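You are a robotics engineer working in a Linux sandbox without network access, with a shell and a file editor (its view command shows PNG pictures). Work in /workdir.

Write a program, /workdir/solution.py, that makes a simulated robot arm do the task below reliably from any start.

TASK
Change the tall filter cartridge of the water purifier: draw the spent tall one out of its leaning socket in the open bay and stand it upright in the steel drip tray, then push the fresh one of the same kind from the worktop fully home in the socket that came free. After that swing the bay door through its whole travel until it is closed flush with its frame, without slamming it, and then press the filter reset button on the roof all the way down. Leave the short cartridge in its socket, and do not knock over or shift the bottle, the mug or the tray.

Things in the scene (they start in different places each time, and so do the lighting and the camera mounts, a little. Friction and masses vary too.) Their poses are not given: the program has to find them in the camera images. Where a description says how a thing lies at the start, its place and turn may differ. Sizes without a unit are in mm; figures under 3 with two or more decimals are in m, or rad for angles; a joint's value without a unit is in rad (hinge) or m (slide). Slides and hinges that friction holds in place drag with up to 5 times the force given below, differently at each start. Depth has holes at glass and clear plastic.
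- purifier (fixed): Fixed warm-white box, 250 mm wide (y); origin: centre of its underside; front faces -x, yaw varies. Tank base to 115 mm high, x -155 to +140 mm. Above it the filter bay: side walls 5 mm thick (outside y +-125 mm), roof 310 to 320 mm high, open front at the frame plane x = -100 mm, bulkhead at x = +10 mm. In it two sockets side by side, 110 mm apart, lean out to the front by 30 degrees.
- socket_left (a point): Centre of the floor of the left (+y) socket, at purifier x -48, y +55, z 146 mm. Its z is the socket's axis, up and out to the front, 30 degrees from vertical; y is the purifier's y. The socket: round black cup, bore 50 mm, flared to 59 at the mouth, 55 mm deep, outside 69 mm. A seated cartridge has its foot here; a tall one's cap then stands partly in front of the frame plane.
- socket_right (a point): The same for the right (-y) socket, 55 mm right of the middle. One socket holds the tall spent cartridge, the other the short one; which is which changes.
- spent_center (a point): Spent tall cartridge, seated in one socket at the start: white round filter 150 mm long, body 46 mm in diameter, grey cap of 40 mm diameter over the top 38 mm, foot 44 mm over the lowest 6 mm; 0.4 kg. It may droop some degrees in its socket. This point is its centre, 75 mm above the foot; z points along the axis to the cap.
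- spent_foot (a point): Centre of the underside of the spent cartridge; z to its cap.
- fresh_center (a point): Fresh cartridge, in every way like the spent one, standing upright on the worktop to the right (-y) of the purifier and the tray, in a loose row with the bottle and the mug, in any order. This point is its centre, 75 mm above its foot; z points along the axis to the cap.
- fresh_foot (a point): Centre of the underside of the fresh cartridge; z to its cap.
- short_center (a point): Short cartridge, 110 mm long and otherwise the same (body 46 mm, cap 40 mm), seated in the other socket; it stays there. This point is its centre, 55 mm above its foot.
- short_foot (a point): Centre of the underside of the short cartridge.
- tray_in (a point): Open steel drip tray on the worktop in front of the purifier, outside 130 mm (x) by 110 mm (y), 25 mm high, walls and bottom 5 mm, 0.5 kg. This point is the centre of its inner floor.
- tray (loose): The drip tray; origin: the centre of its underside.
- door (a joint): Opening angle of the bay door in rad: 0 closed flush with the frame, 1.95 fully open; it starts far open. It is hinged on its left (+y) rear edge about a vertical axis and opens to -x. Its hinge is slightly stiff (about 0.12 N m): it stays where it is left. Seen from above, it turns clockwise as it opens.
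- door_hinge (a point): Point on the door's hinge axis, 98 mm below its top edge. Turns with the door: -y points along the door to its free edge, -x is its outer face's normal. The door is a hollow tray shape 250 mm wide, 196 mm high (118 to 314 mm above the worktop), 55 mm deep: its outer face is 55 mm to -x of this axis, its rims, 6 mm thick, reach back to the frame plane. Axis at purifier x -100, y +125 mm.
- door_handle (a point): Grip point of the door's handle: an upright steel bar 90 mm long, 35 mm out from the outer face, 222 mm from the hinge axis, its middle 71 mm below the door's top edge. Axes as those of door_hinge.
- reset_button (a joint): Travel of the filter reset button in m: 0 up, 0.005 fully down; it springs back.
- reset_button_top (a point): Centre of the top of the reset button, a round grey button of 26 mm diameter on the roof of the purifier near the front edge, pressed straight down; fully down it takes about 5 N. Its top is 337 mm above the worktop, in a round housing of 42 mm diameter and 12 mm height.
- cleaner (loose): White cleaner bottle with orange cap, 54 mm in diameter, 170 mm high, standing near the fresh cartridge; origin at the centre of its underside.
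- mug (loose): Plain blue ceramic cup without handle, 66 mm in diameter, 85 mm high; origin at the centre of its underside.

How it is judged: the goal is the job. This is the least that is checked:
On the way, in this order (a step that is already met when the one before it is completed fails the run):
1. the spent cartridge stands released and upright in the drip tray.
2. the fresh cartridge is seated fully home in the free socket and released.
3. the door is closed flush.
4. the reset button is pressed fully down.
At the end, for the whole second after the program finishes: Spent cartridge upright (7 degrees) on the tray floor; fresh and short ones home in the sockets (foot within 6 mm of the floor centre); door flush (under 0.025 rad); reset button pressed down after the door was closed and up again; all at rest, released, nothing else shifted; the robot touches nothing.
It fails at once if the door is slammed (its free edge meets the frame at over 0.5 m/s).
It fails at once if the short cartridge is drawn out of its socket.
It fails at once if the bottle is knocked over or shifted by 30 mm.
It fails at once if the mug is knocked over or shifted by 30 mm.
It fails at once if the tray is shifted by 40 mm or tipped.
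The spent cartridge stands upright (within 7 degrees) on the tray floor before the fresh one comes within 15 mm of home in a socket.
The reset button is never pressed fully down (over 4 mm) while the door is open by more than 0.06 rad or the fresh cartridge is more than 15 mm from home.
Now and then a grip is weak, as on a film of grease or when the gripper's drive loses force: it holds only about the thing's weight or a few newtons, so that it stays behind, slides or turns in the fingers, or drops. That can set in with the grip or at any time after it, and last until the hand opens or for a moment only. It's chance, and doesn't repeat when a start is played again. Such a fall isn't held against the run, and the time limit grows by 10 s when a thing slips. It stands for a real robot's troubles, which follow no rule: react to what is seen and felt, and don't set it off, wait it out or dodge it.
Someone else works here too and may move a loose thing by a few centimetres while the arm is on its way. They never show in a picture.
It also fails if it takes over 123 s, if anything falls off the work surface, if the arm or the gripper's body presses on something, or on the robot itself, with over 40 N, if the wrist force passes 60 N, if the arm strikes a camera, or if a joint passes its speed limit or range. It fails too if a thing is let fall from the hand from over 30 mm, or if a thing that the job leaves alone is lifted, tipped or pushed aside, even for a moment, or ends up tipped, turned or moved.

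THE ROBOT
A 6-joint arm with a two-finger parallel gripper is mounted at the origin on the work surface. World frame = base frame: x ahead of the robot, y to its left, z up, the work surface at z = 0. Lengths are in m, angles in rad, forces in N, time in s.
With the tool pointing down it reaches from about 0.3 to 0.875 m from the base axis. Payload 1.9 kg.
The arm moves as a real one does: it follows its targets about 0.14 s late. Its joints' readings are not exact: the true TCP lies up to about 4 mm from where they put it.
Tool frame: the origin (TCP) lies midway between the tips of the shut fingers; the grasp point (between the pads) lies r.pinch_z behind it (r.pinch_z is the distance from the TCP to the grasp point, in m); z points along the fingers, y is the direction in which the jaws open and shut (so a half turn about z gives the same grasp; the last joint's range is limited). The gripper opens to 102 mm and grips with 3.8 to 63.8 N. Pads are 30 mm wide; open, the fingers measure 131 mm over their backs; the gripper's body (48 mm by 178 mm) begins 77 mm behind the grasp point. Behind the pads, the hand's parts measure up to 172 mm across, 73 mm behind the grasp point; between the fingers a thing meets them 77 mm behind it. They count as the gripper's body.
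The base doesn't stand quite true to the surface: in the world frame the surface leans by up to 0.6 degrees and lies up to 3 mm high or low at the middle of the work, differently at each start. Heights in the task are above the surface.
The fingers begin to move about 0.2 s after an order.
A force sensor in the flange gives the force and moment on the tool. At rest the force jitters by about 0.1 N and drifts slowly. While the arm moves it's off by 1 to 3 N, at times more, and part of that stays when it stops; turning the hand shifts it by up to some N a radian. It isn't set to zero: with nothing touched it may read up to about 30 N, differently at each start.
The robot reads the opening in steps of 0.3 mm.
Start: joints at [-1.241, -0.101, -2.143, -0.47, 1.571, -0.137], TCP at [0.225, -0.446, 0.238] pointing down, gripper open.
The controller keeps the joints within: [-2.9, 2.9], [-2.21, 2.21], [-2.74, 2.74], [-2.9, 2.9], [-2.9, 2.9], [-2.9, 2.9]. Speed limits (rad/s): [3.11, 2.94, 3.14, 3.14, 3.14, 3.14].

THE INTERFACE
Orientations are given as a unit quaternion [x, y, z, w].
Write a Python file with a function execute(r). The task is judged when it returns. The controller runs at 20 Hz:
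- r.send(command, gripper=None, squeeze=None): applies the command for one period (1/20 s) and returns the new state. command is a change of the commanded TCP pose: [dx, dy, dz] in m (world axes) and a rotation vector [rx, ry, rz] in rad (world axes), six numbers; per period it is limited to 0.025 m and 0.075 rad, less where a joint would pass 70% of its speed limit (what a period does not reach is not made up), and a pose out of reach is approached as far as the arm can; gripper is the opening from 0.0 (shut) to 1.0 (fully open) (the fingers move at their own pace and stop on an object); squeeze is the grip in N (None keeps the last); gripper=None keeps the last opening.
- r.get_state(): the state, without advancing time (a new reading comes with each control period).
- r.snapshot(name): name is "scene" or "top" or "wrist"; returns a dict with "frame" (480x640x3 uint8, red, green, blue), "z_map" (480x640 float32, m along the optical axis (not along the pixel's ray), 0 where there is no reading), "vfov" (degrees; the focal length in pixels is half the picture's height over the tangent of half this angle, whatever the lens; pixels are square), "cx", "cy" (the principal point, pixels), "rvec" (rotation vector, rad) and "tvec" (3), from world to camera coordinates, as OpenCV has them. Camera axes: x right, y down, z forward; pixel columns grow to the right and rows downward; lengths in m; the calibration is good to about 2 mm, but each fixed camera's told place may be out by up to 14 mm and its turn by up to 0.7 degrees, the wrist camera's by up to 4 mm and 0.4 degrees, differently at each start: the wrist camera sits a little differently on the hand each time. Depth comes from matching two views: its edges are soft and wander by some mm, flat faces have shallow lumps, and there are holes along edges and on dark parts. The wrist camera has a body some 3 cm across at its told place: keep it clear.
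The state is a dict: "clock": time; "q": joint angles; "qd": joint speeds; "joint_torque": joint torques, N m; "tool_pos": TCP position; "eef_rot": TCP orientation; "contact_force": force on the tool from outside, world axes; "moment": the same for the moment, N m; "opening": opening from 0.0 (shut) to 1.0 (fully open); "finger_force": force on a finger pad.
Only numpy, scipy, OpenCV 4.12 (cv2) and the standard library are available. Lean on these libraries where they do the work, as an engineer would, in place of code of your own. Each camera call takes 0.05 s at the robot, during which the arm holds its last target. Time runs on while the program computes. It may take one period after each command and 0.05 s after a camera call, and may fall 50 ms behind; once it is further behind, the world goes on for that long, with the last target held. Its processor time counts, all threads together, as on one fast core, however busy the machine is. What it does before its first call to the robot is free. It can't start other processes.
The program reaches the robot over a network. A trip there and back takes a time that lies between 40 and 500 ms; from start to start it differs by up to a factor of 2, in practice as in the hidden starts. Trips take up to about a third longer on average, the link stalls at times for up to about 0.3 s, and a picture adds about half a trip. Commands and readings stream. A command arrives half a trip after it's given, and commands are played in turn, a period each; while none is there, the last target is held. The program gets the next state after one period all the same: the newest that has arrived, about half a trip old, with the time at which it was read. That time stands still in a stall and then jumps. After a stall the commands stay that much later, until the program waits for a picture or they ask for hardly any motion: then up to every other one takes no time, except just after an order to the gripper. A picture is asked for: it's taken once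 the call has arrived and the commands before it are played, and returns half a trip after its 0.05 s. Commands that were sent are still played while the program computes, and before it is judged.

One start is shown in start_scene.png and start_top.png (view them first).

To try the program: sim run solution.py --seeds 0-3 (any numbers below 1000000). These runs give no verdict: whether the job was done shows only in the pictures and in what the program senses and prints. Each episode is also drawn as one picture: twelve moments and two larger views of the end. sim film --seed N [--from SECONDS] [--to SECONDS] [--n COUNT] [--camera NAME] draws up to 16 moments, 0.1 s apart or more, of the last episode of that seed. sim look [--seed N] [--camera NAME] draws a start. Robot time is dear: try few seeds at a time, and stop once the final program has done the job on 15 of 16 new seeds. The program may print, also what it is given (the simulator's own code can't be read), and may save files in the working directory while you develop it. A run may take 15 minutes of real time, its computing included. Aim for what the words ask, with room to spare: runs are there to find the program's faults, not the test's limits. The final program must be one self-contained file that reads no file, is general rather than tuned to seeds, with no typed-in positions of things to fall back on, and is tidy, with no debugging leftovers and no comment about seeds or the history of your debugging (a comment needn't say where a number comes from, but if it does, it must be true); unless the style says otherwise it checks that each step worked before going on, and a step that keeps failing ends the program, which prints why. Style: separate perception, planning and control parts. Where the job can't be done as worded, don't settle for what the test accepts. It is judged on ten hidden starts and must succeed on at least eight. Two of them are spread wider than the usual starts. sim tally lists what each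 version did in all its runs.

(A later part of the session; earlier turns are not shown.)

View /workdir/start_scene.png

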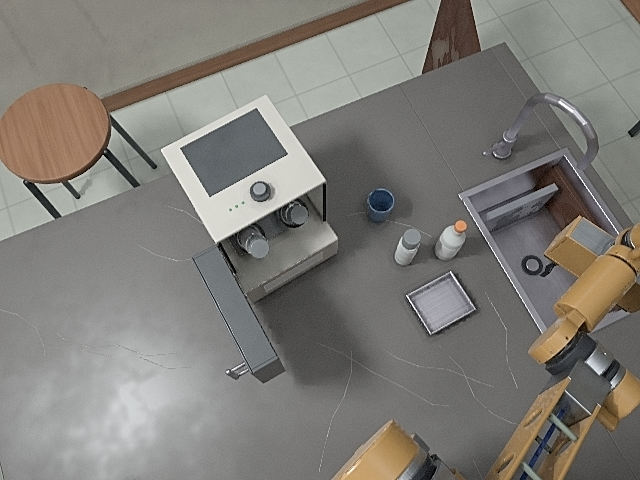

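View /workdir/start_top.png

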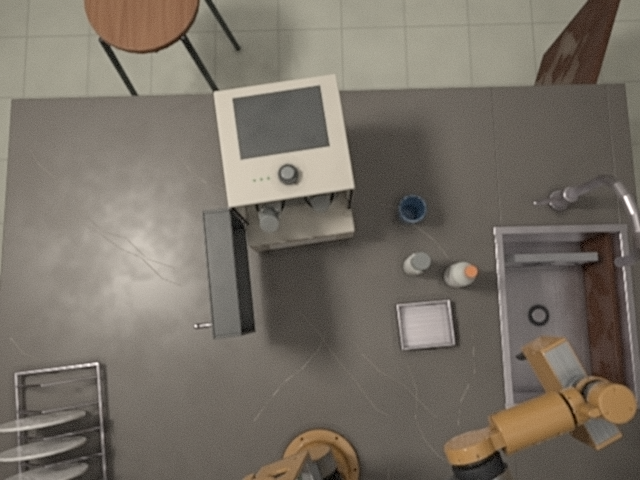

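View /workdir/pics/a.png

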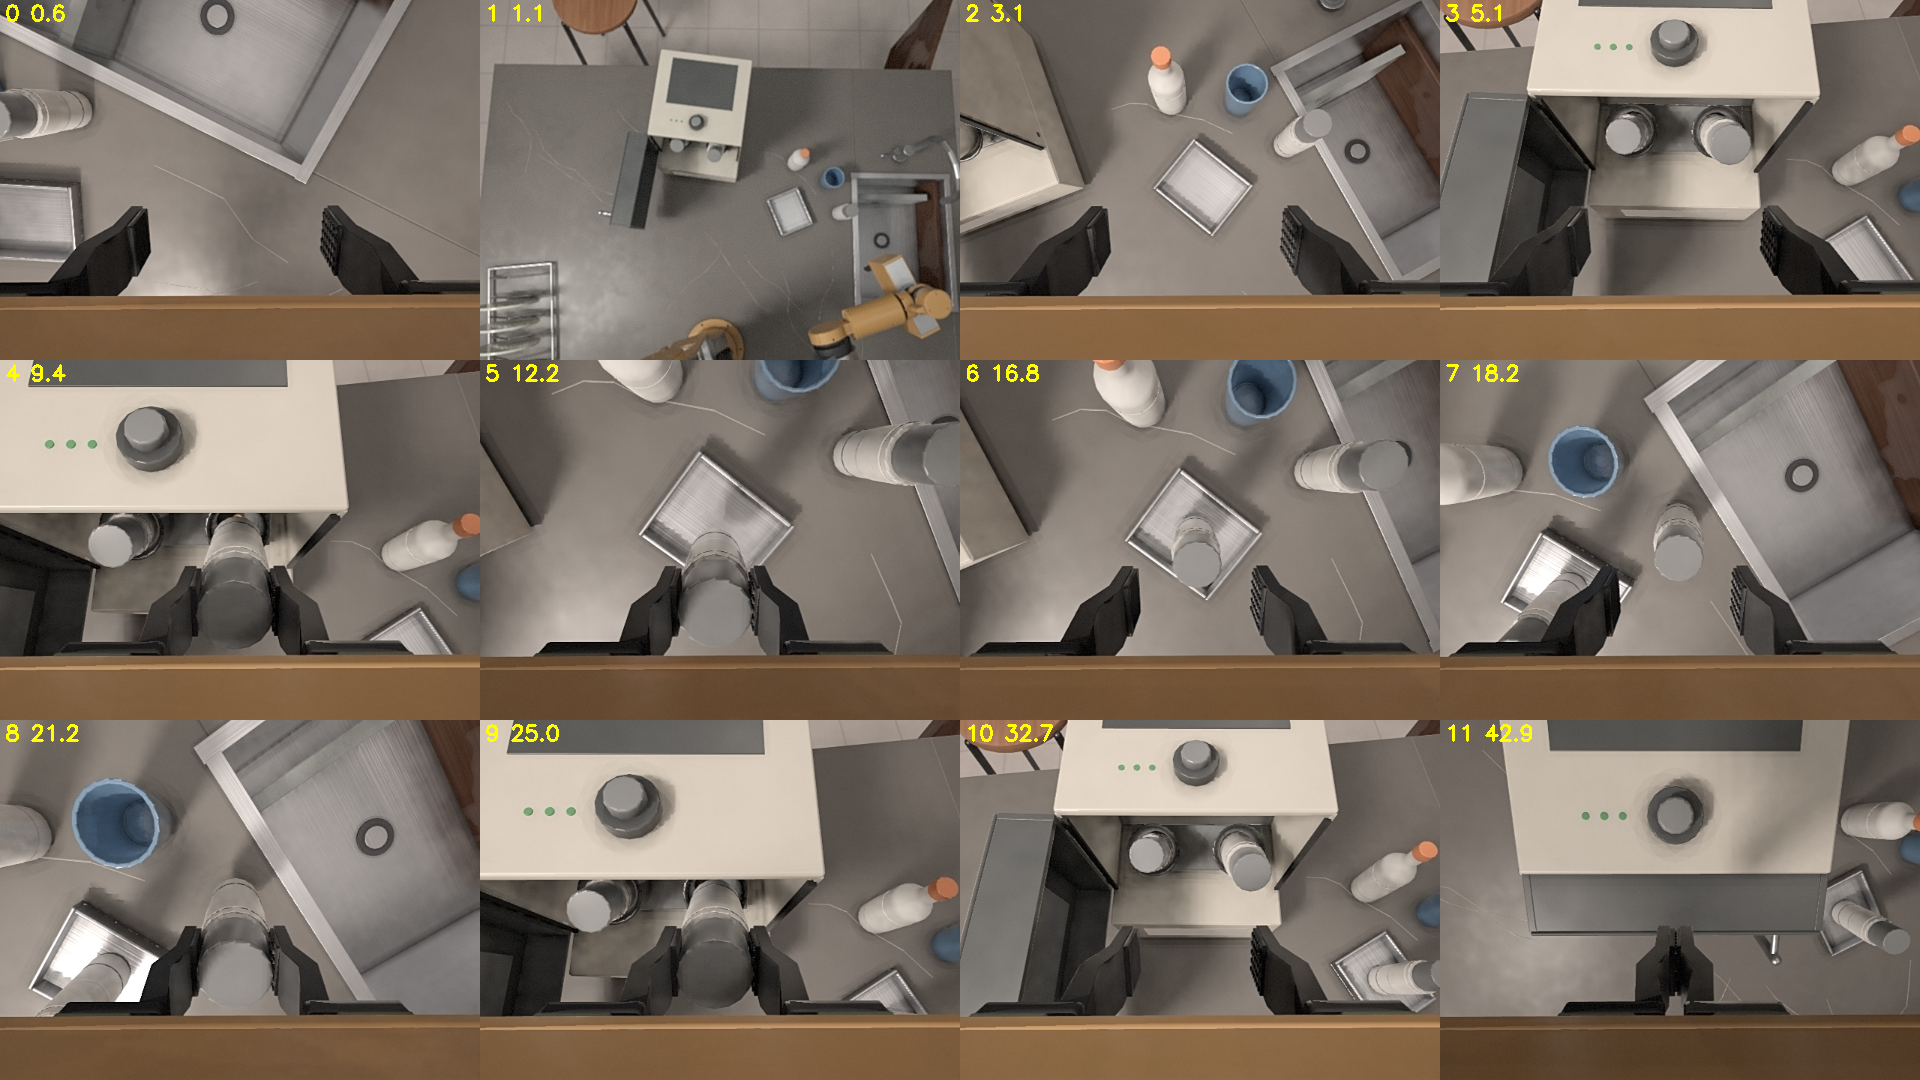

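```bash
cd /workdir; cp solution.py v1.py; python3 - <<'E'
s=open('v1.py').read()
def between(a,b): return s[s.index(a):s.index(b)]
head='''"""Change the tall filter cartridge of the water purifier, shut its door and press reset.

Parts: geometry, perception (pictures -> poses), planning (poses -> paths),
control (paths -> commands) and the job itself. Lengths are in m, angles in rad, forces in N.
"""
from collections import namedtuple

import cv2
import numpy as np
from scipy import ndimage
from scipy.optimize import least_squares
from scipy.spatial import cKDTree
from scipy.spatial.transform import Rotation

cv2.setNumThreads(1)

X, Y, Z = np.eye(3)

# Tall cartridge
LENGTH, CAP_LENGTH, BODY_RADIUS, CAP_RADIUS = 0.150, 0.038, 0.023, 0.020

# Purifier, in its own frame
ROOF_Z, BUTTON_Z, FRAME_X, ROOF_MIDDLE_X = 0.320, 0.337, -0.100, 0.020
SOCKET_AXIS = np.array([-0.5, 0.0, np.sqrt(0.75)])
SOCKET_DEPTH = 0.055
SOCKET_FLOORS = {"left": np.array([-0.048, 0.055, 0.146]), "right": np.array([-0.048, -0.055, 0.146])}
HINGE = np.array([FRAME_X, 0.125, 0.0])
DOOR_DEPTH, DOOR_TOP = 0.055, 0.314
SOLIDS = [((-0.155, -0.125, 0.0), (0.140, 0.125, 0.115)), ((FRAME_X, -0.125, 0.0), (0.140, 0.125, ROOF_Z))]
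DOOR_SOLIDS = [((-DOOR_DEPTH, -0.250, 0.118), (0.0, 0.0, DOOR_TOP)), ((-0.098, -0.230, 0.198), (0.0, -0.214, 0.288))]
'''+between('FACES = [','# Hand, in the tool')+'''# Hand, in the tool frame
STROKE, FINGER_HALF_WIDTH = 0.102, 0.015
BODY_HALF_THICKNESS, BODY_HALF_WIDTH, PALM_Z = 0.024, 0.089, -0.0845
PINCH = np.array([0.0, 0.0, -0.0115])

'''+between('# Arm; the link','JOINT_SPEED,')+'''
# Choices
JOINT_SPEED, TURN_SPEED = 1.6, 1.3
FAST, CARRY, SLOW, GENTLE = 0.40, 0.28, 0.10, 0.035
OPENING, SQUEEZE = 0.066, 55.0
GRIP_DEPTH = 0.030                      # finger tips below the top of the cap
CARRY_Z = 0.21                          # a carried cartridge's foot clears the bottle at this height
TRAVEL_Z = 0.27                         # with the tips this high the gripper's body clears the roof
DRAWN = 0.082                           # a drawn cartridge's foot is this far from the socket's floor
TRIES = 5


class Failure(Exception):
    """The job cannot go on."""


class Setback(Exception):
    """A try went wrong in a way that another try may mend."""


'''
geo=between('# ---------------------------------------------------------------- geometry','# -------------------------------------------------------------- perception')
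geo=geo.replace('''        return self.shifted(-distance * self.z)
''','''        return self.shifted(-distance * self.z)

    def raised_to(self, height):
        return self.shifted(max(height - self.p[2], 0.0) * Z)

    def close_to(self, other, distance, angle):
        return (np.linalg.norm(self.p - other.p) < distance
                and Rotation.from_matrix(self.R.T @ other.R).magnitude() < angle)
''').replace('''    def seen_from(self''','''    @property
    def centre(self):
        return self.top - LENGTH / 2 * self.axis

    def seen_from(self''').replace('''    def carried_by(self, frame):
        return Cartridge(frame.world(self.top), frame.R @ self.axis)

''','').replace('''def thinned(''','''def box_distance(points, low, high):
    return np.linalg.norm(points - np.clip(points, low, high), axis=-1)


def thinned(''')
per=between('# -------------------------------------------------------------- perception','def find_standing')
per=per.replace("and the world points and colours of the pixels","and the world points of the pixels").replace('''camera.world(rays), picture["frame"][v, u]''','camera.world(rays)')
per=per.replace('''    def __init__(self, camera, points, colours, tool):
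        self.camera, self.points, self.colours, self.tool = camera, points, colours, tool''','''    def __init__(self, points, tool):
        self.points, self.tool = points, tool''')
per=per.replace('''normal[:2] @ xy[:2] / normal[2]])
''','''normal[:2] @ xy[:2] / normal[2]])

    def things(self):
        """What rises from the worktop, one point to a 5 mm cube."""
        points = self.points[self.height > 0.012]
        cubes = np.floor(points / 0.005).astype(np.int64) @ (1 << 40, 1 << 20, 1)
        return points[np.unique(cubes, return_index=True)[1]]
''')
per=per.replace("def refine_purifier(view, rough, bands=(0.03, 0.02, 0.01, 0.005, 0.003)):","def refine_purifier(view, rough):").replace("    for band in bands:\n        local = pose.local","    for band in (0.03, 0.02, 0.01, 0.005, 0.003):\n        local = pose.local")
per+='''def find_standing(view):
    """Cartridges that stand upright on the worktop or in the tray."""
    at_top = np.abs(view.height - LENGTH - TRAY_FLOOR / 2) < 0.008
    found = []
    for group in clusters(view.points[at_top], 0.005, 20):
        level = np.median(group[:, 2])
        disc = group[np.abs(group[:, 2] - level) < 0.003, :2]
        centre = disc_centre(disc, CAP_RADIUS)
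        if centre is None or np.ptp(disc, axis=0).max() > 2.6 * CAP_RADIUS:
            continue
        over = np.linalg.norm(view.points[:, :2] - centre, axis=1) < 0.75 * CAP_RADIUS
        if over.sum() >= 10 and at_top[over].mean() > 0.8:
            found.append(Cartridge(np.append(centre, level), view.worktop.z))
    return found


def find_lying(view):
    """Cartridges that lie on the worktop or across the tray."""
    grid = Grid(0.004)
    tall = cv2.dilate(grid.occupancy(view.points[view.height > 0.081]), np.ones((3, 3), np.uint8))
    low = view.points[(view.height > 0.028) & (view.height < 0.081)]
    found = []
    for group in clusters(low[tall[grid.cells(low)] == 0], 0.005, 80)[:5]:
        middle = group.mean(axis=0)
        axis = np.linalg.svd(thinned(group, 500) - middle, full_matrices=False)[2][0]
        ends = np.percentile((group - middle) @ axis, (0.5, 99.5))
        if not 0.09 < np.ptp(ends) < 0.19 or abs(axis[2]) > 0.6:
            continue
        middle = middle + ends.mean() * axis - 0.8 * BODY_RADIUS * Z
        fits = [fit_cartridge(group, Cartridge(middle + LENGTH / 2 * way, way), (0.015, 0.006, 0.004))
                for way in (axis, -axis)]
        cartridge, support = min(fits, key=lambda fit: np.minimum(np.abs(fit[0].distance(group)), 0.004).sum())
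        if support > 0.6 * len(group):
            found.append(cartridge)
    return found


def find_held(view, expected):
    """The cartridge between the fingers, in the tool frame; None if there is none."""
    local = view.tool.local(view.points)
    local = local[within(local, (-0.16, -0.027, PALM_Z), (0.16, 0.027, 0.16))]
    sample = thinned(local[np.linalg.norm(local - PINCH, axis=1) < 0.048], 300)
    if len(sample) < 60:
        return None

    def misfit(cartridge):
        return np.minimum(np.abs(cartridge.distance(sample)), 0.006).mean()

    if misfit(expected) > 0.0015:
        reach = (expected.top - PINCH) @ expected.axis
        expected = min((Cartridge(PINCH + x * X + (reach + slide) * axis, axis)
                        for axis in -turn(Y, np.radians(np.arange(-84, 85, 7))) @ Z
                        for slide in np.arange(-0.028, 0.015, 0.007) for x in (-0.006, 0.0, 0.006)), key=misfit)
    held, support = fit_cartridge(local, expected)
    return held if support > 200 else None


'''
plan=between('# ---------------------------------------------------------------- planning','def hand_clearance')
plan=plan.replace("(np.sin(q5) < 0.3)]","(np.sin(q5) < 0.3) | (np.abs(q[:, 3]) > 2.2)]")
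plan+='''def body_spheres(q, opening, held):
    """Centres (a set for each row of joint angles) and radii of spheres that stand for the arm and its load."""
    spheres = [(x, side * (opening / 2 + 0.007), z, 0.010)
               for x in (-0.006, 0.006) for side in (-1, 1) for z in (-0.009, -0.028, -0.048, -0.068)]
    spheres += [(0, y, z, 0.030) for y in np.linspace(-0.066, 0.066, 5) for z in (-0.11, -0.14)]
    spheres += [(0.074, 0, -0.171, 0.025), (0, 0, -0.19, 0.045), (0, 0, -HAND, 0.055), (0, 0, -0.28, 0.05)]
    if held is not None:
        spheres += [(*(held.top - depth * held.axis), BODY_RADIUS) for depth in np.linspace(0.01, 0.14, 6)]
    spheres = np.array(spheres)
    position, rotation = forward(q)
    centres = position[:, None] + spheres[:, :3] @ rotation.transpose(0, 2, 1)
    wrist = position - HAND * rotation[:, :, 2]
    base = turn(Z, q[:, 0])
    link = (base @ turn(Y, q[:, 1:4] @ (1, -1, 1)))[:, :, 2]
    joint = wrist - WRIST * link
    links = np.stack([wrist - 0.07 * link, wrist - 0.14 * link, joint, joint - SHOULDER_Y * base[:, :, 1]], axis=1)
    return np.concatenate([centres, links], axis=1), np.append(spheres[:, 3], (0.05, 0.05, 0.06, 0.06))


class Obstacles:
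    """The worktop, the robot's base, the purifier and its door as solids, and all else as points."""

    def __init__(self, purifier, door_angle, points):
        self.purifier = purifier
        self.solids = ([(Pose(np.zeros(3), np.eye(3)), (-0.07, -0.07, 0.0), (0.07, 0.07, 0.35))]
                       + [(purifier, *box) for box in SOLIDS]
                       + [(door_pose(purifier, door_angle), *box) for box in DOOR_SOLIDS])
        self.tree = cKDTree(np.vstack([points, purifier.p]))

    def distance(self, points):
        gaps = [box_distance(frame.local(points), low, high) for frame, low, high in self.solids]
        return np.min(gaps + [self.tree.query(points, distance_upper_bound=0.15)[0]], axis=0)

    def clearance(self, q, opening=OPENING, held=None):
        """Least gap to the arm along a path; -1 for a path the arm cannot follow."""
        if np.isnan(q).any():
            return -1.0
        centres, radii = body_spheres(q, opening, held)
        return (np.minimum(self.distance(centres), centres[..., 2] + 0.01) - radii).min()

    def best(self, options, now, enough=0.03):
        """Of the options, each a run of poses, the one with room enough and the least joint travel."""
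        q = inverse(np.array([pose.p for run in options for pose in run]),
                    np.array([pose.R for run in options for pose in run])).reshape(len(options), -1, 6)
        room = np.array([self.clearance(run) for run in q])
        if room.max() < 0.002:
            raise Failure("no room for the hand at %s" % np.round(options[0][-1].p, 3))
        travel = np.nan_to_num(np.abs(q[:, 0] - joints_at(now)).max(axis=1))
        score = np.where(room < 0.002, -1.0, np.minimum(room, enough) - 0.1 * enough * travel)
        return options[score.argmax()]

    def route(self, start, goal, held):
        """Poses from start to goal: straight, round the purifier's corner, or over the top."""
        def room(poses):
            lines = [straight_line(a, b) for a, b in zip([start] + poses, poses)]
            return self.clearance(np.vstack(lines), held=held)

        corner = self.purifier.world((-0.21, -0.21, max(start.p[2], goal.p[2])))
        high = ROOF_Z + 0.06 + (0.0 if held is None else LENGTH - GRIP_DEPTH)
        level = downward(np.append((start.p + goal.p)[:2] / 2, high), bearing(start.p + goal.p))
        routes = [[goal], [Pose(corner, start.R), goal], [Pose(corner, goal.R), goal],
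                  [start.raised_to(high), goal.raised_to(high), goal],
                  [start.raised_to(high), level, goal.raised_to(high), goal]]
        ends = self.clearance(np.array([joints_at(start), joints_at(goal)]), held=held)
        for poses in routes:
            if room(poses) > np.clip(ends - 0.004, -0.004, 0.02):
                return poses
        raise Failure("no free way to %s" % np.round(goal.p, 3))

    def free_spot(self):
        """A clear place on the worktop in front of the purifier."""
        spots = self.purifier.world([(x, y, 0.0) for x in np.arange(-0.36, -0.22, 0.02)
                                     for y in np.arange(-0.3, 0.07, 0.02)])
        spots = spots[np.linalg.norm(spots, axis=1) > 0.36]
        room = np.min([self.distance(spots + height * Z) for height in (0.02, LENGTH)], axis=0)
        return spots[room.argmax()]


'''+between('def downward','def top_grasp')+'''def vantages(first):
    """Tool poses from which the wrist camera covers the worktop, starting at the given bearing."""
    for offset, radius, tilt in ((0, 0.44, 0.38), (-0.3, 0.36, 0.1), (0.5, 0.42, 0.25), (0, 0.62, 0.2), (1.0, 0.42, 0.25)):
        yield downward(radius * heading(first + offset) + 0.39 * Z, first + offset, tilt)


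def top_grasps(cartridge):
    """Runs (hover, grasp) onto an upright cartridge's cap, with the jaws turned every way."""
    tips = cartridge.top - GRIP_DEPTH * cartridge.axis
    grasps = [Pose.along(tips, -cartridge.axis, heading(bearing(tips) + yaw)) for yaw in np.radians(np.arange(-100, 101, 10))]
    return [(grasp.backed(GRIP_DEPTH + 0.04), grasp) for grasp in grasps]


def lying_grasps(cartridge, lean):
    """Runs (high, hover, grasp) across a lying cartridge, the hand leaning toward the cap so that it can be stood up."""
    across = Pose.along(cartridge.top, -cartridge.axis, -Z)
    runs = []
    for roll in (0.0, -0.25, 0.25):
        approach = across.R @ (np.cos(lean) * heading(roll) + np.sin(lean) * Z)
        for depth in (0.058, 0.075):
            tips = cartridge.top - depth * cartridge.axis + 0.008 * approach
            for camera_side in (1, -1):
                grasp = Pose.along(tips, approach, camera_side * cartridge.axis)
                runs.append((grasp.backed(0.07).raised_to(TRAVEL_Z + 0.03), grasp.backed(0.07), grasp))
    return runs


def tool_for(held, foot, axis, x_hint):
    """Tool pose that brings a held cartridge (given in the tool frame) to a place and direction."""
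    in_hand = Pose.along(held.foot, -held.axis, X)
    rotation = Pose.along(foot, -axis, x_hint).R @ in_hand.R.T
    return Pose(foot - rotation @ in_hand.p, rotation)


def stands(held, spot, now):
    """Runs (high, down) that stand a held cartridge on a spot, with the hand turned every way."""
    facing = bearing(now.R @ Pose.along(held.foot, -held.axis, X).R[:, 0])
    places = [tool_for(held, spot, Z, heading(facing + yaw)) for yaw in np.radians(np.arange(-180, 180, 20))]
    return [(place.shifted((CARRY_Z - spot[2]) * Z), place) for place in places]


def bay_hint(socket, side):
    """Tool x at a socket; at the left one the hand is twisted to lift its end over the door."""
    return socket.R @ heading(-0.26 if side == "left" else 0.0)


def before_bay(purifier, pose):
    """A pose on a socket's axis, moved forward until a drawn cartridge is clear of the frame."""
    return pose.shifted(purifier.R @ (-0.07, 0.0, 0.0))


'''+between('def bay_view','# ----------------------------------------------------------------- control')
ctl='''# ----------------------------------------------------------------- control

class Robot:
    """Streams motions to the arm, works the gripper and takes pictures."""

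    def __init__(self, link):
        self.link = link
        self.state = link.get_state()
        self.target = self.measured()
        self.holding = False
        self.mount = self.mount_shift = None
        self.picture_times = []

    def measured(self):
        return Pose(np.array(self.state["tool_pos"]), Rotation.from_quat(self.state["eef_rot"]).as_matrix())

    @property
    def opening(self):
        return self.state["opening"] * STROKE

    @property
    def force(self):
        return np.array(self.state["contact_force"])

    @property
    def delay(self):
        """Time until a command shows in the readings; a picture takes one and a half trips."""
        return np.median(self.picture_times) / 1.5 + 0.17

    def step(self, pose):
        swing = Rotation.from_matrix(pose.R @ self.target.R.T).as_rotvec()
        self.state = self.link.send(np.concatenate([pose.p - self.target.p, swing]))
        self.target = pose
        if self.holding and self.opening < CAP_RADIUS:
            self.holding = False
            raise Setback("the cartridge slipped out of the fingers")

    def wait(self, seconds):
        for _ in range(round(seconds / PERIOD)):
            self.step(self.target)

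    def move(self, *legs, guard=np.inf):
        """Follow (pose, speed) legs; if the force changes by more than the guard, back off."""
        rest = self.force
        for position, rotation in zip(*forward(trajectory(self.target, legs))):
            self.step(Pose(position, rotation))
            if np.linalg.norm(self.force - rest) > guard:
                self.move((self.measured(), FAST))
                raise Setback("the hand met something on its way")

    def settle(self):
        """Wait until the readings show the arm at rest after the last command."""
        self.wait(self.delay)
        for _ in range(20):
            if np.abs(self.state["qd"]).max() < 0.015:
                return
            self.step(self.target)

    def steady_force(self):
        readings = []
        for _ in range(3):
            self.step(self.target)
            readings.append(self.force)
        return np.mean(readings, axis=0)

    def press(self, direction, reach, force, rest, lead):
        """Creep on until the push back, beyond the reading at rest, reaches the force; tells if it did.

        The target is kept within `lead` of the arm's last known place, which bounds
        the force at a hard stop however late the readings come.
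        """
        start, origin, travel = self.target, self.measured().p, 0.0
        while (rest - self.force) @ direction < force:
            if travel >= reach:
                return False
            allowed = (self.measured().p - origin) @ direction + lead
            travel = np.clip(allowed, travel + 0.0004 * PERIOD, travel + 4 * lead * PERIOD)
            self.step(start.shifted(travel * direction))
        return True

    def fingers(self, opening):
        self.holding = False
        self.state = self.link.send(np.zeros(6), gripper=opening / STROKE, squeeze=SQUEEZE)

    def grip(self):
        """Shut the fingers; tells if they hold something as thick as a cartridge, and firmly."""
        self.wait(0.1)
        self.fingers(0.0)
        for _ in range(round((self.delay + 1.0) / PERIOD)):
            self.step(self.target)
            if self.state["finger_force"] > 0.6 * SQUEEZE and 0.036 < self.opening < 0.049:
                self.holding = True
                break
        return self.holding

    def release(self):
        self.fingers(OPENING)
        for _ in range(60):
            self.step(self.target)
            if self.opening > OPENING - 0.008:
                return
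        raise Failure("the fingers do not open")

    def picture(self, name):
        asked = self.state["clock"]
        picture = self.link.snapshot(name)
        self.state = self.link.get_state()
        self.picture_times.append(self.state["clock"] - asked)
        return unproject(picture)

    def survey(self, name):
        """View from a fixed camera."""
        return View(self.picture(name)[1], self.measured())

    def look(self):
        """View from the wrist camera; the first, with the hand open and still, shows how it sits on the hand."""
        self.wait(0.25)
        camera, points = self.picture("wrist")
        if self.mount is None:
            tool = self.measured()
            self.mount = Pose(tool.local(camera.p), tool.R.T @ camera.R)
            self.mount_shift = mount_error(tool.local(points))
        rotation = camera.R @ self.mount.R.T
        tool = Pose(camera.p - rotation @ self.mount.p, rotation)
        points += tool.R @ self.mount_shift
        return View(points[~on_hand(tool.local(points), self.opening, 0.003)], tool)


'''
job='''# --------------------------------------------------------------------- job

def nearest(cartridges, point, limit=np.inf):
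    """The cartridge whose centre, seen from above, is nearest to the point and within the limit; or None."""
    gaps = [np.linalg.norm(cartridge.centre[:2] - point[:2]) for cartridge in cartridges]
    return cartridges[np.argmin(gaps)] if gaps and min(gaps) < limit else None


def without(points, cartridge):
    return points[cartridge.distance(points) > 0.008]


class Job:
    """The steps of the job, and what is known of the scene."""

    def __init__(self, robot):
        self.robot = robot
        self.purifier = self.side = self.button = self.door = None
        self.tray = self.spent = self.fresh = None
        self.things = np.empty((0, 3))
        self.held = None

    def run(self):
        self.find_things()
        self.inspect_bay()
        self.transfer("spent", self.spent, self.stand_in_tray)
        self.transfer("fresh", self.fresh, self.insert)
        self.repeat("closing the door", self.close_door)
        self.repeat("pressing the button", self.press_button)

    def report(self, text):
        print("%5.1f s  %s" % (self.robot.state["clock"], text))

    def repeat(self, name, step):
        for _ in range(3):
            try:
                return step()
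            except Setback as setback:
                self.report("%s: %s" % (name, setback))
        raise Failure("%s keeps failing" % name)

    # -- knowing the scene

    @property
    def socket(self):
        return socket_pose(self.purifier, self.side)

    def obstacles(self, *points):
        return Obstacles(self.purifier, self.door, np.vstack([self.things, *points]))

    def find_things(self):
        """Find the purifier roughly, then the tray and the fresh cartridge."""
        self.robot.look()
        for name in ("top", "scene", "top"):
            view = self.robot.survey(name)
            self.purifier = find_purifier(view)
            if self.purifier is not None:
                break
        else:
            raise Failure("the purifier is not to be seen")
        tray = find_tray(view)
        aim = self.purifier.world((-0.25, -0.25, 0.0)) if tray is None else tray
        for pose in vantages(bearing(aim) - 0.12):
            self.robot.move((self.robot.target.raised_to(ROOF_Z), FAST), (pose, FAST))
            view = self.robot.look()
            self.things = np.vstack([self.things, view.things()])
            self.tray = find_tray(view) if self.tray is None else self.tray
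            self.fresh = self.fresh or nearest(find_standing(view), aim)
            if self.fresh and self.tray is not None:
                self.things = without(self.things, self.fresh)
                return
        raise Failure("the tray or the fresh cartridge is not to be seen")

    def inspect_bay(self):
        """Fix the purifier's pose and find the tall cartridge, the door and the button."""
        for _ in range(3):
            self.robot.move((bay_view(self.purifier), FAST))
            view = self.robot.look()
            purifier = refine_purifier(view, self.purifier)
            if purifier is None:
                continue
            self.purifier = purifier
            self.door, self.button = find_door_angle(view, purifier), find_button(view, purifier)
            for self.side in SOCKET_FLOORS:
                self.spent = self.seated(view)
                if self.spent and self.door is not None and self.button is not None:
                    self.report("the spent cartridge is in the %s socket" % self.side)
                    return
        raise Failure("the bay, the tall cartridge, the door or the button is not to be made out")

    def seated(self, view):
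        """The tall cartridge in the socket, or None."""
        cap = find_cap(view, self.socket)
        if cap is None or cap[2] < LENGTH - 0.015:
            return None
        return Cartridge(self.socket.world(cap), self.socket.R @ unit(cap))

    def in_socket(self, cartridge):
        return np.linalg.norm(cartridge.foot - self.socket.p) < SOCKET_DEPTH

    def in_tray(self, cartridge):
        return angle_between(cartridge.axis, Z) < 0.1 and np.linalg.norm((cartridge.foot - self.tray)[:2]) < 0.05

    def check_hand(self):
        """Look at the held cartridge and note how it now sits in the fingers."""
        for _ in range(2):
            view = self.robot.look()
            held = find_held(view, self.held)
            if held:
                self.held = held
                self.report("DBG held %s %s" % (np.round(held.top * 1000, 1), np.round(np.degrees(held.axis[:2]), 1)))
                return view
        raise Failure("the cartridge in the hand is not to be made out")

    def search(self, near, is_other):
        """Find a cartridge that was last near the given point: in the socket, standing or lying."""
        if self.in_front_of_bay(near):
            cartridge = self.seated(self.look_into_bay())
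            if cartridge:
                return cartridge
        seen = []
        for pose in vantages(np.clip(bearing(near), -0.6, -0.2)):
            self.travel(pose)
            view = self.robot.look()
            seen.append(view.things())
            found = find_standing(view) + find_lying(view)
            cartridge = nearest([c for c in found if not is_other(c)], near)
            if cartridge:
                self.things = np.vstack(seen)
                for other in found:
                    self.things = without(self.things, other)
                return cartridge
        raise Failure("the cartridge is lost")

    # -- getting about

    def in_front_of_bay(self, point):
        x, y, _ = self.purifier.local(point)
        return x > -0.26 and abs(y) < 0.13

    def travel(self, goal, *then):
        """Go to a pose by a free way, and on along further legs."""
        held = self.held if self.robot.holding else None
        speed = FAST if held is None else CARRY
        legs = self.withdrawal(held)
        start = legs[-1][0] if legs else self.robot.target
        self.robot.move(*legs, *[(pose, speed) for pose in self.obstacles().route(start, goal, held)], *then)

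    def withdrawal(self, held):
        """Legs that take the hand out of the bay, or up from among the things on the worktop."""
        pose = self.robot.target
        x, _, z = self.purifier.local(pose.p)
        if self.in_front_of_bay(pose.p) and x > -0.19 and 0.2 < z < ROOF_Z + 0.04:
            out = max(DRAWN + LENGTH - GRIP_DEPTH - self.socket.local(pose.p)[2], 0.0)
            drawn = pose.shifted(out * self.socket.z)
            return [(drawn, SLOW), (before_bay(self.purifier, drawn), CARRY)]
        lowest = pose.p[2] - TRAVEL_Z if held is None else pose.world([held.foot, held.top])[:, 2].min() - CARRY_Z
        return [(pose.shifted(-lowest * Z), CARRY)] if lowest < -0.002 else []

    def look_into_bay(self):
        self.travel(bay_view(self.purifier))
        return self.robot.look()

    # -- moving cartridges

    def transfer(self, name, cartridge, deliver):
        """Pick a cartridge up and deliver it, finding it anew after each setback."""
        for _ in range(TRIES):
            try:
                if self.robot.holding:
                    cartridge = self.stand(self.obstacles().free_spot())
                if cartridge is None:
                    cartridge = self.find_again(name)
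                if name == "fresh" and self.in_socket(cartridge):
                    self.push_home(cartridge)
                elif not (name == "spent" and self.in_tray(cartridge)):
                    self.pick(cartridge)
                    deliver()
                self.report("the %s cartridge is in place" % name)
                return
            except Setback as setback:
                self.report("%s cartridge: %s" % (name, setback))
                cartridge = None
        raise Failure("moving the %s cartridge keeps failing" % name)

    def find_again(self, name):
        """Find a cartridge after a setback, and put right what its fall did to the spent one."""
        near = self.robot.measured().p
        self.robot.fingers(OPENING)
        if name == "spent":
            return self.search(near, lambda c: angle_between(c.axis, Z) < 0.1 and nearest([c], self.fresh.foot, 0.05))
        cartridge = self.search(near, lambda c: nearest([c], self.tray, 0.04) and self.in_tray(c))
        return cartridge

    def pick(self, cartridge):
        if self.in_socket(cartridge):
            self.pick_from_socket(cartridge)
        elif angle_between(cartridge.axis, Z) < 0.1:
            self.pick_standing(cartridge)
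        else:
            self.pick_lying(cartridge)

    def take(self, cartridge, grasp, lift):
        """Grip and lift a little; if the grip is seen or felt to be weak, set the cartridge back and grip anew."""
        robot = self.robot
        for _ in range(3):
            robot.move((grasp, SLOW), guard=20)
            if robot.grip():
                self.held = expected = cartridge.seen_from(grasp)
                robot.move((grasp.shifted(lift), 0.06))
                self.check_hand()
                slid = (expected.top - self.held.top) @ expected.axis
                if slid < 0.006:
                    return
                robot.move((grasp.shifted(lift * min(slid / np.linalg.norm(lift) + 0.1, 1.0)), 0.06))
            self.report("the grip is weak or empty")
            robot.release()
        raise Setback("it cannot be gripped there")

    def pick_from_socket(self, cartridge):
        socket = self.socket
        grasp = Pose.along(cartridge.top - GRIP_DEPTH * cartridge.axis, -socket.z, bay_hint(socket, self.side))
        self.robot.fingers(OPENING)
        self.robot.move((grasp.backed(GRIP_DEPTH + 0.03), FAST))
        self.take(cartridge, grasp, 0.018 * socket.z)

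    def pick_standing(self, cartridge):
        """Come down on a standing cartridge in stages, aiming anew at each, as it may have been moved."""
        robot = self.robot
        robot.fingers(OPENING)
        hover, grasp = self.obstacles().best(top_grasps(cartridge), robot.target)
        self.travel(hover.raised_to(TRAVEL_Z))
        for _ in range(6):
            view = robot.look()
            seen = nearest(find_standing(view), cartridge.foot, 0.07)
            if seen is None:
                if robot.target.p[2] > TRAVEL_Z - 0.01:
                    break
                robot.move((robot.target.raised_to(TRAVEL_Z), CARRY))
                continue
            cartridge = seen
            hover, grasp = self.obstacles(without(view.things(), cartridge)).best(top_grasps(cartridge), robot.target)
            if robot.target.close_to(hover, 0.006, 0.2):
                return self.take(cartridge, grasp, 0.018 * Z)
            robot.move((hover.raised_to(robot.target.p[2] - 0.03), CARRY), (hover, CARRY))
        raise Setback("it is not where it stood")

    def pick_lying(self, cartridge):
        robot = self.robot
        for lean in (0.75, 0.5, 0.25, 0.0):
            try:
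                high, hover, grasp = self.obstacles().best(lying_grasps(cartridge, lean), robot.target, 0.012)
                break
            except Failure:
                if not lean:
                    raise
        self.travel(high, (hover, CARRY))
        for _ in range(5):
            view = robot.look()
            seen, support = fit_cartridge(view.points[view.height > 0.028], cartridge, (0.02, 0.008, 0.004))
            if support < 200:
                break
            shift = seen.centre - cartridge.centre
            shift -= (shift @ seen.axis) * seen.axis
            swing = Rotation.align_vectors(seen.axis, cartridge.axis)[0].as_matrix()
            grasp = Pose(cartridge.centre + shift + swing @ (grasp.p - cartridge.centre), swing @ grasp.R)
            cartridge = Cartridge(cartridge.centre + shift + LENGTH / 2 * seen.axis, seen.axis)
            robot.move((grasp.backed(0.07), SLOW))
            if np.linalg.norm(shift) < 0.005:
                return self.take(cartridge, grasp, 0.018 * Z)
        raise Setback("it is not where it lay")

    def stand(self, spot, in_tray=False):
        """Stand the held cartridge on a spot, however it sits in the fingers; gives it as it is then seen."""
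        robot = self.robot
        high, place = self.obstacles().best(stands(self.held, spot, robot.target), robot.target)
        self.travel(high)
        for _ in range(5):
            view = self.check_hand()
            tray = find_tray(view) if in_tray else None
            if tray is not None:
                spot = self.tray = tray
            high, place = self.obstacles().best(stands(self.held, spot, robot.target), robot.target)
            hover = place.shifted(0.035 * Z)
            if robot.target.close_to(hover, 0.01, 0.07):
                break
            robot.move((hover.raised_to(robot.target.p[2]), CARRY), (hover, CARRY))
        rest = robot.steady_force()
        doubt = 0.003 if angle_between(self.held.axis, -Z) < 0.3 else 0.008
        robot.move((place.shifted(0.03 * Z), SLOW), (place.shifted(doubt * Z), 0.06), guard=12)
        robot.settle()
        if not robot.press(-Z, doubt + 0.015, 5.0, rest, 0.002):
            self.report("the foot was not felt to land")
        robot.release()
        robot.move((place.backed(0.07), 0.2), (place.backed(0.07).raised_to(LENGTH + 0.07), CARRY))
        cartridge = nearest(find_standing(robot.look()), spot, 0.04)
        if cartridge is None:
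            raise Setback("it does not stand")
        return cartridge

    def stand_in_tray(self):
        self.spent = self.stand(self.tray, in_tray=True)
        if not self.in_tray(self.spent):
            raise Setback("it does not stand in the tray")

    def insert(self):
        """Lead the held cartridge into the socket, push it home and check that it is."""
        robot, socket = self.robot, self.socket

        def at(distance, drop=0.0):
            if angle_between(self.held.axis, -Z) > 0.11 or self.held.top[2] > -0.017:
                raise Setback("it sits askew in the fingers")
            return tool_for(self.held, socket.world((-drop, 0.0, distance)), socket.z, bay_hint(socket, self.side))

        self.travel(before_bay(self.purifier, at(DRAWN)), (at(DRAWN), 0.15))
        self.check_hand()
        rest = robot.steady_force()
        robot.move((at(SOCKET_DEPTH + 0.003), SLOW))
        robot.settle()
        if robot.press(-socket.z, 0.016, 12.0, rest, 0.003):
            raise Setback("it catches on the socket's mouth")
        # Ending against the bore's lower side keeps it from drooping toward the door when let go.
        robot.move((at(0.02), GENTLE), (at(0.003, 0.0015), GENTLE), guard=20)
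        robot.settle()
        robot.press(-socket.z, 0.018, 10.0, rest, 0.0015)
        robot.release()
        cartridge = self.seated(self.look_into_bay())
        if cartridge is None:
            raise Setback("it is not in the socket")
        self.push_home(cartridge)

    def push_home(self, cartridge):
        """Check that a cartridge in the socket is home, and push on its cap while it is not."""
        robot, socket = self.robot, self.socket
        for _ in range(3):
            self.report("DBG cap %s" % np.round(socket.local(cartridge.top) * 1000, 1))
            if np.linalg.norm(cartridge.top - socket.p) < LENGTH + 0.0035:
                return
            touch = Pose.along(cartridge.top, -socket.z, bay_hint(socket, self.side))
            robot.fingers(0.0)
            robot.move((touch.backed(0.04), CARRY), (touch.backed(0.005), SLOW))
            robot.settle()
            robot.press(-socket.z, 0.06, 18.0, robot.steady_force(), 0.002)
            cartridge = self.seated(self.look_into_bay())
            if cartridge is None:
                break
        raise Failure("the fresh cartridge does not go home")

    # -- door and button

    def look_at_roof(self):
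        pose = Pose.along(self.purifier.world((-0.135, 0.0, 0.40)), -self.purifier.z, self.purifier.R[:, 0])
        self.robot.move((self.robot.target.raised_to(pose.p[2] - 0.02), CARRY), (pose, FAST))
        return self.robot.look()

    def close_door(self):
        """Sweep the door round with the shut fingers, ease it onto its frame and check that it is flush."""
        robot, purifier = self.robot, self.purifier
        robot.fingers(0.0)
        start = door_push(purifier, self.door, 0.03)
        robot.move((robot.target.raised_to(ROOF_Z + 0.05), FAST), (start.shifted(0.085 * Z), FAST), (start, 0.2))
        sweep = [(door_push(purifier, angle), 0.13) for angle in np.arange(self.door - 0.1, 0.12, -0.1)]
        try:
            robot.move((door_push(purifier, max(self.door, 0.03)), 0.06), *sweep,
                       (door_push(purifier, 0.025), GENTLE), guard=30)
            robot.settle()
            felt = robot.press(purifier.R[:, 0], 0.012, 6.0, robot.steady_force(), 0.0007)
            self.report("DBG door %s %s" % (felt, np.round(door_push(purifier, 0).local(robot.measured().p) * 1000, 1)))
        finally:
            robot.move((robot.target.shifted(-0.02 * robot.target.R[:, 0]), SLOW))
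            view = self.look_at_roof()
            self.door = find_door_angle(view, purifier)
            if self.door is None:
                raise Failure("the door is not to be seen")
        if self.door > 0.018:
            raise Setback("it is still open by %.3f rad" % self.door)
        button = find_button(view, purifier)
        self.button = self.button if button is None else button
        self.report("the door is shut (%.3f rad)" % self.door)

    def press_button(self):
        """Press until the button's stop is felt, and check that it comes up again."""
        robot = self.robot
        touch = Pose.along(self.purifier.world(self.button), -self.purifier.z, self.purifier.R[:, 0])
        robot.move((touch.backed(0.04), CARRY), (touch.backed(0.012), SLOW))
        robot.settle()
        rest = robot.steady_force()
        robot.move((touch.backed(0.001), GENTLE))
        robot.settle()
        stopped = robot.press(touch.z, 0.014, 11.0, rest, 0.001)
        robot.wait(0.2)
        depth = touch.local(robot.measured().p)[2]
        robot.move((touch.backed(0.03), SLOW))
        button = find_button(self.look_at_roof(), self.purifier)
        if not stopped or depth < 0.001:
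            raise Setback("its stop was not felt")
        if button is None or button[2] < self.button[2] - 0.003:
            raise Setback("it is not seen to be up again")
        self.report("the button was pressed to its stop, %.1f mm below its seen top" % (1000 * depth))


def execute(r):
    job = Job(Robot(r))
    try:
        job.run()
    except Failure as failure:
        job.report("stopped: %s" % failure)
    else:
        job.report("done")
'''
open('solution.py','w').write(head+geo+per+plan+ctl+job)
E
sim run dev.py --seeds 1-3
```

```text
seed 1: ran (64.72 s, 0.79 s of it while the program computed)
  peaks (forces smoothed over 0.04 s; joint_speed as a share of its limit): {'wrist_N': 22.65, 'joint_speed': 0.51}
  printed:
      4.9 s  the spent cartridge is in the left socket
      8.6 s  DBG held [ -5.3   0.2 -28.2] [-6.5  1.5]
     11.5 s  DBG held [ -5.5   0.  -28.2] [-6.9  1.5]
     13.2 s  DBG held [ -5.4  -0.  -28.2] [-6.8  1.4]
     14.6 s  DBG held [ -5.5   0.1 -28.2] [-7.   1.6]
     16.0 s  DBG held [ -5.4   0.3 -28.3] [-6.8  1.9]
     17.3 s  DBG held [ -5.3  -0.  -28.2] [-6.8  1.5]
     22.7 s  the spent cartridge is in place
     29.1 s  DBG held [ -1.   -0.3 -30. ] [-0.   0.2]
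     32.6 s  DBG held [ -1.2  -0.4 -30.1] [0.  0.2]
     43.0 s  DBG cap [-5.700e+00  1.000e-01  1.502e+02]
     43.0 s  the fresh cartridge is in place
     52.7 s  DBG door True [ 0.4 -0.8 -0.6]
     54.8 s  the door is shut (-0.006 rad)
     63.2 s  the button was pressed to its stop, 4.8 mm below its seen top
     63.2 s  done
    data/r_03475_2.pkl
seed 2: ran (69.15 s, 0.82 s of it while the program computed)
  peaks (forces smoothed over 0.04 s; joint_speed as a share of its limit): {'wrist_N': 27.87, 'joint_speed': 0.5}; upsets: ['fresh was moved 19 mm at 27.6 s']
  printed:
      5.3 s  the spent cartridge is in the left socket
      9.2 s  DBG held [ -6.7  -0.1 -27.4] [-6.9  1.3]
     12.7 s  DBG held [ -6.6   0.1 -27.4] [-7.1  1.5]
     14.5 s  DBG held [ -6.4   0.1 -27.3] [-7.   1.6]
     16.0 s  DBG held [ -6.5   0.1 -27.3] [-6.9  1.5]
     17.5 s  DBG held [ -6.4   0.2 -27.4] [-6.9  1.7]
     19.0 s  DBG held [ -6.6  -0.1 -27.4] [-7.   1.4]
     24.4 s  the spent cartridge is in place
     32.5 s  DBG held [ -1.7  -0.5 -28.8] [-0.2 -0.6]
     36.6 s  DBG held [ -1.6  -0.1 -28.9] [ 0.4 -0.1]
     47.8 s  DBG cap [-13.7  -0.5 151.9]
     47.8 s  the fresh cartridge is in place
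     56.0 s  DBG door True [-1.7 -1.2 -0.8]
     58.2 s  the door is shut (-0.002 rad)
     67.6 s  the button was pressed to its stop, 4.9 mm below its seen top
     67.6 s  done
    data/r_00921_3.pkl
seed 3: ran (70.38 s, 0.77 s of it while the program computed)
  peaks (forces smoothed over 0.04 s; joint_speed as a share of its limit): {'wrist_N': 20.85, 'joint_speed': 0.51}; upsets: ['fresh was moved 25 mm at 13.3 s']
  printed:
      5.1 s  the spent cartridge is in the left socket
      9.0 s  DBG held [ -5.3  -0.1 -27.5] [-6.9  1.5]
     12.1 s  DBG held [ -5.3  -0.3 -27.4] [-7.3  1.3]
     13.9 s  DBG held [ -5.4  -0.  -27.3] [-7.4  1.6]
     15.6 s  DBG held [ -5.3  -0.2 -27.4] [-7.2  1.5]
     17.1 s  DBG held [ -5.3  -0.2 -27.3] [-7.3  1.5]
     18.6 s  DBG held [ -5.4  -0.1 -27.4] [-7.4  1.5]
     24.3 s  the spent cartridge is in place
     30.9 s  DBG held [ -0.2  -0.2 -28.8] [-0.2  0.4]
     34.9 s  DBG held [ -0.2  -0.5 -29. ] [0.3 0.1]
     46.2 s  DBG cap [-1.260e+01  1.000e-01  1.518e+02]
     46.2 s  the fresh cartridge is in place
     56.5 s  DBG door True [ 0.4 -0.4 -0.9]
     58.5 s  the door is shut (-0.002 rad)
     68.8 s  the button was pressed to its stop, 6.4 mm below its seen top
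     68.8 s  done
    data/r_04278_4.pkl
seed 1 drawn, picture: /workdir/pics/film_10_1.png
seed 2 drawn, picture: /workdir/pics/film_10_2.png
seed 3 drawn, picture: /workdir/pics/film_10_3.png
3 run
```

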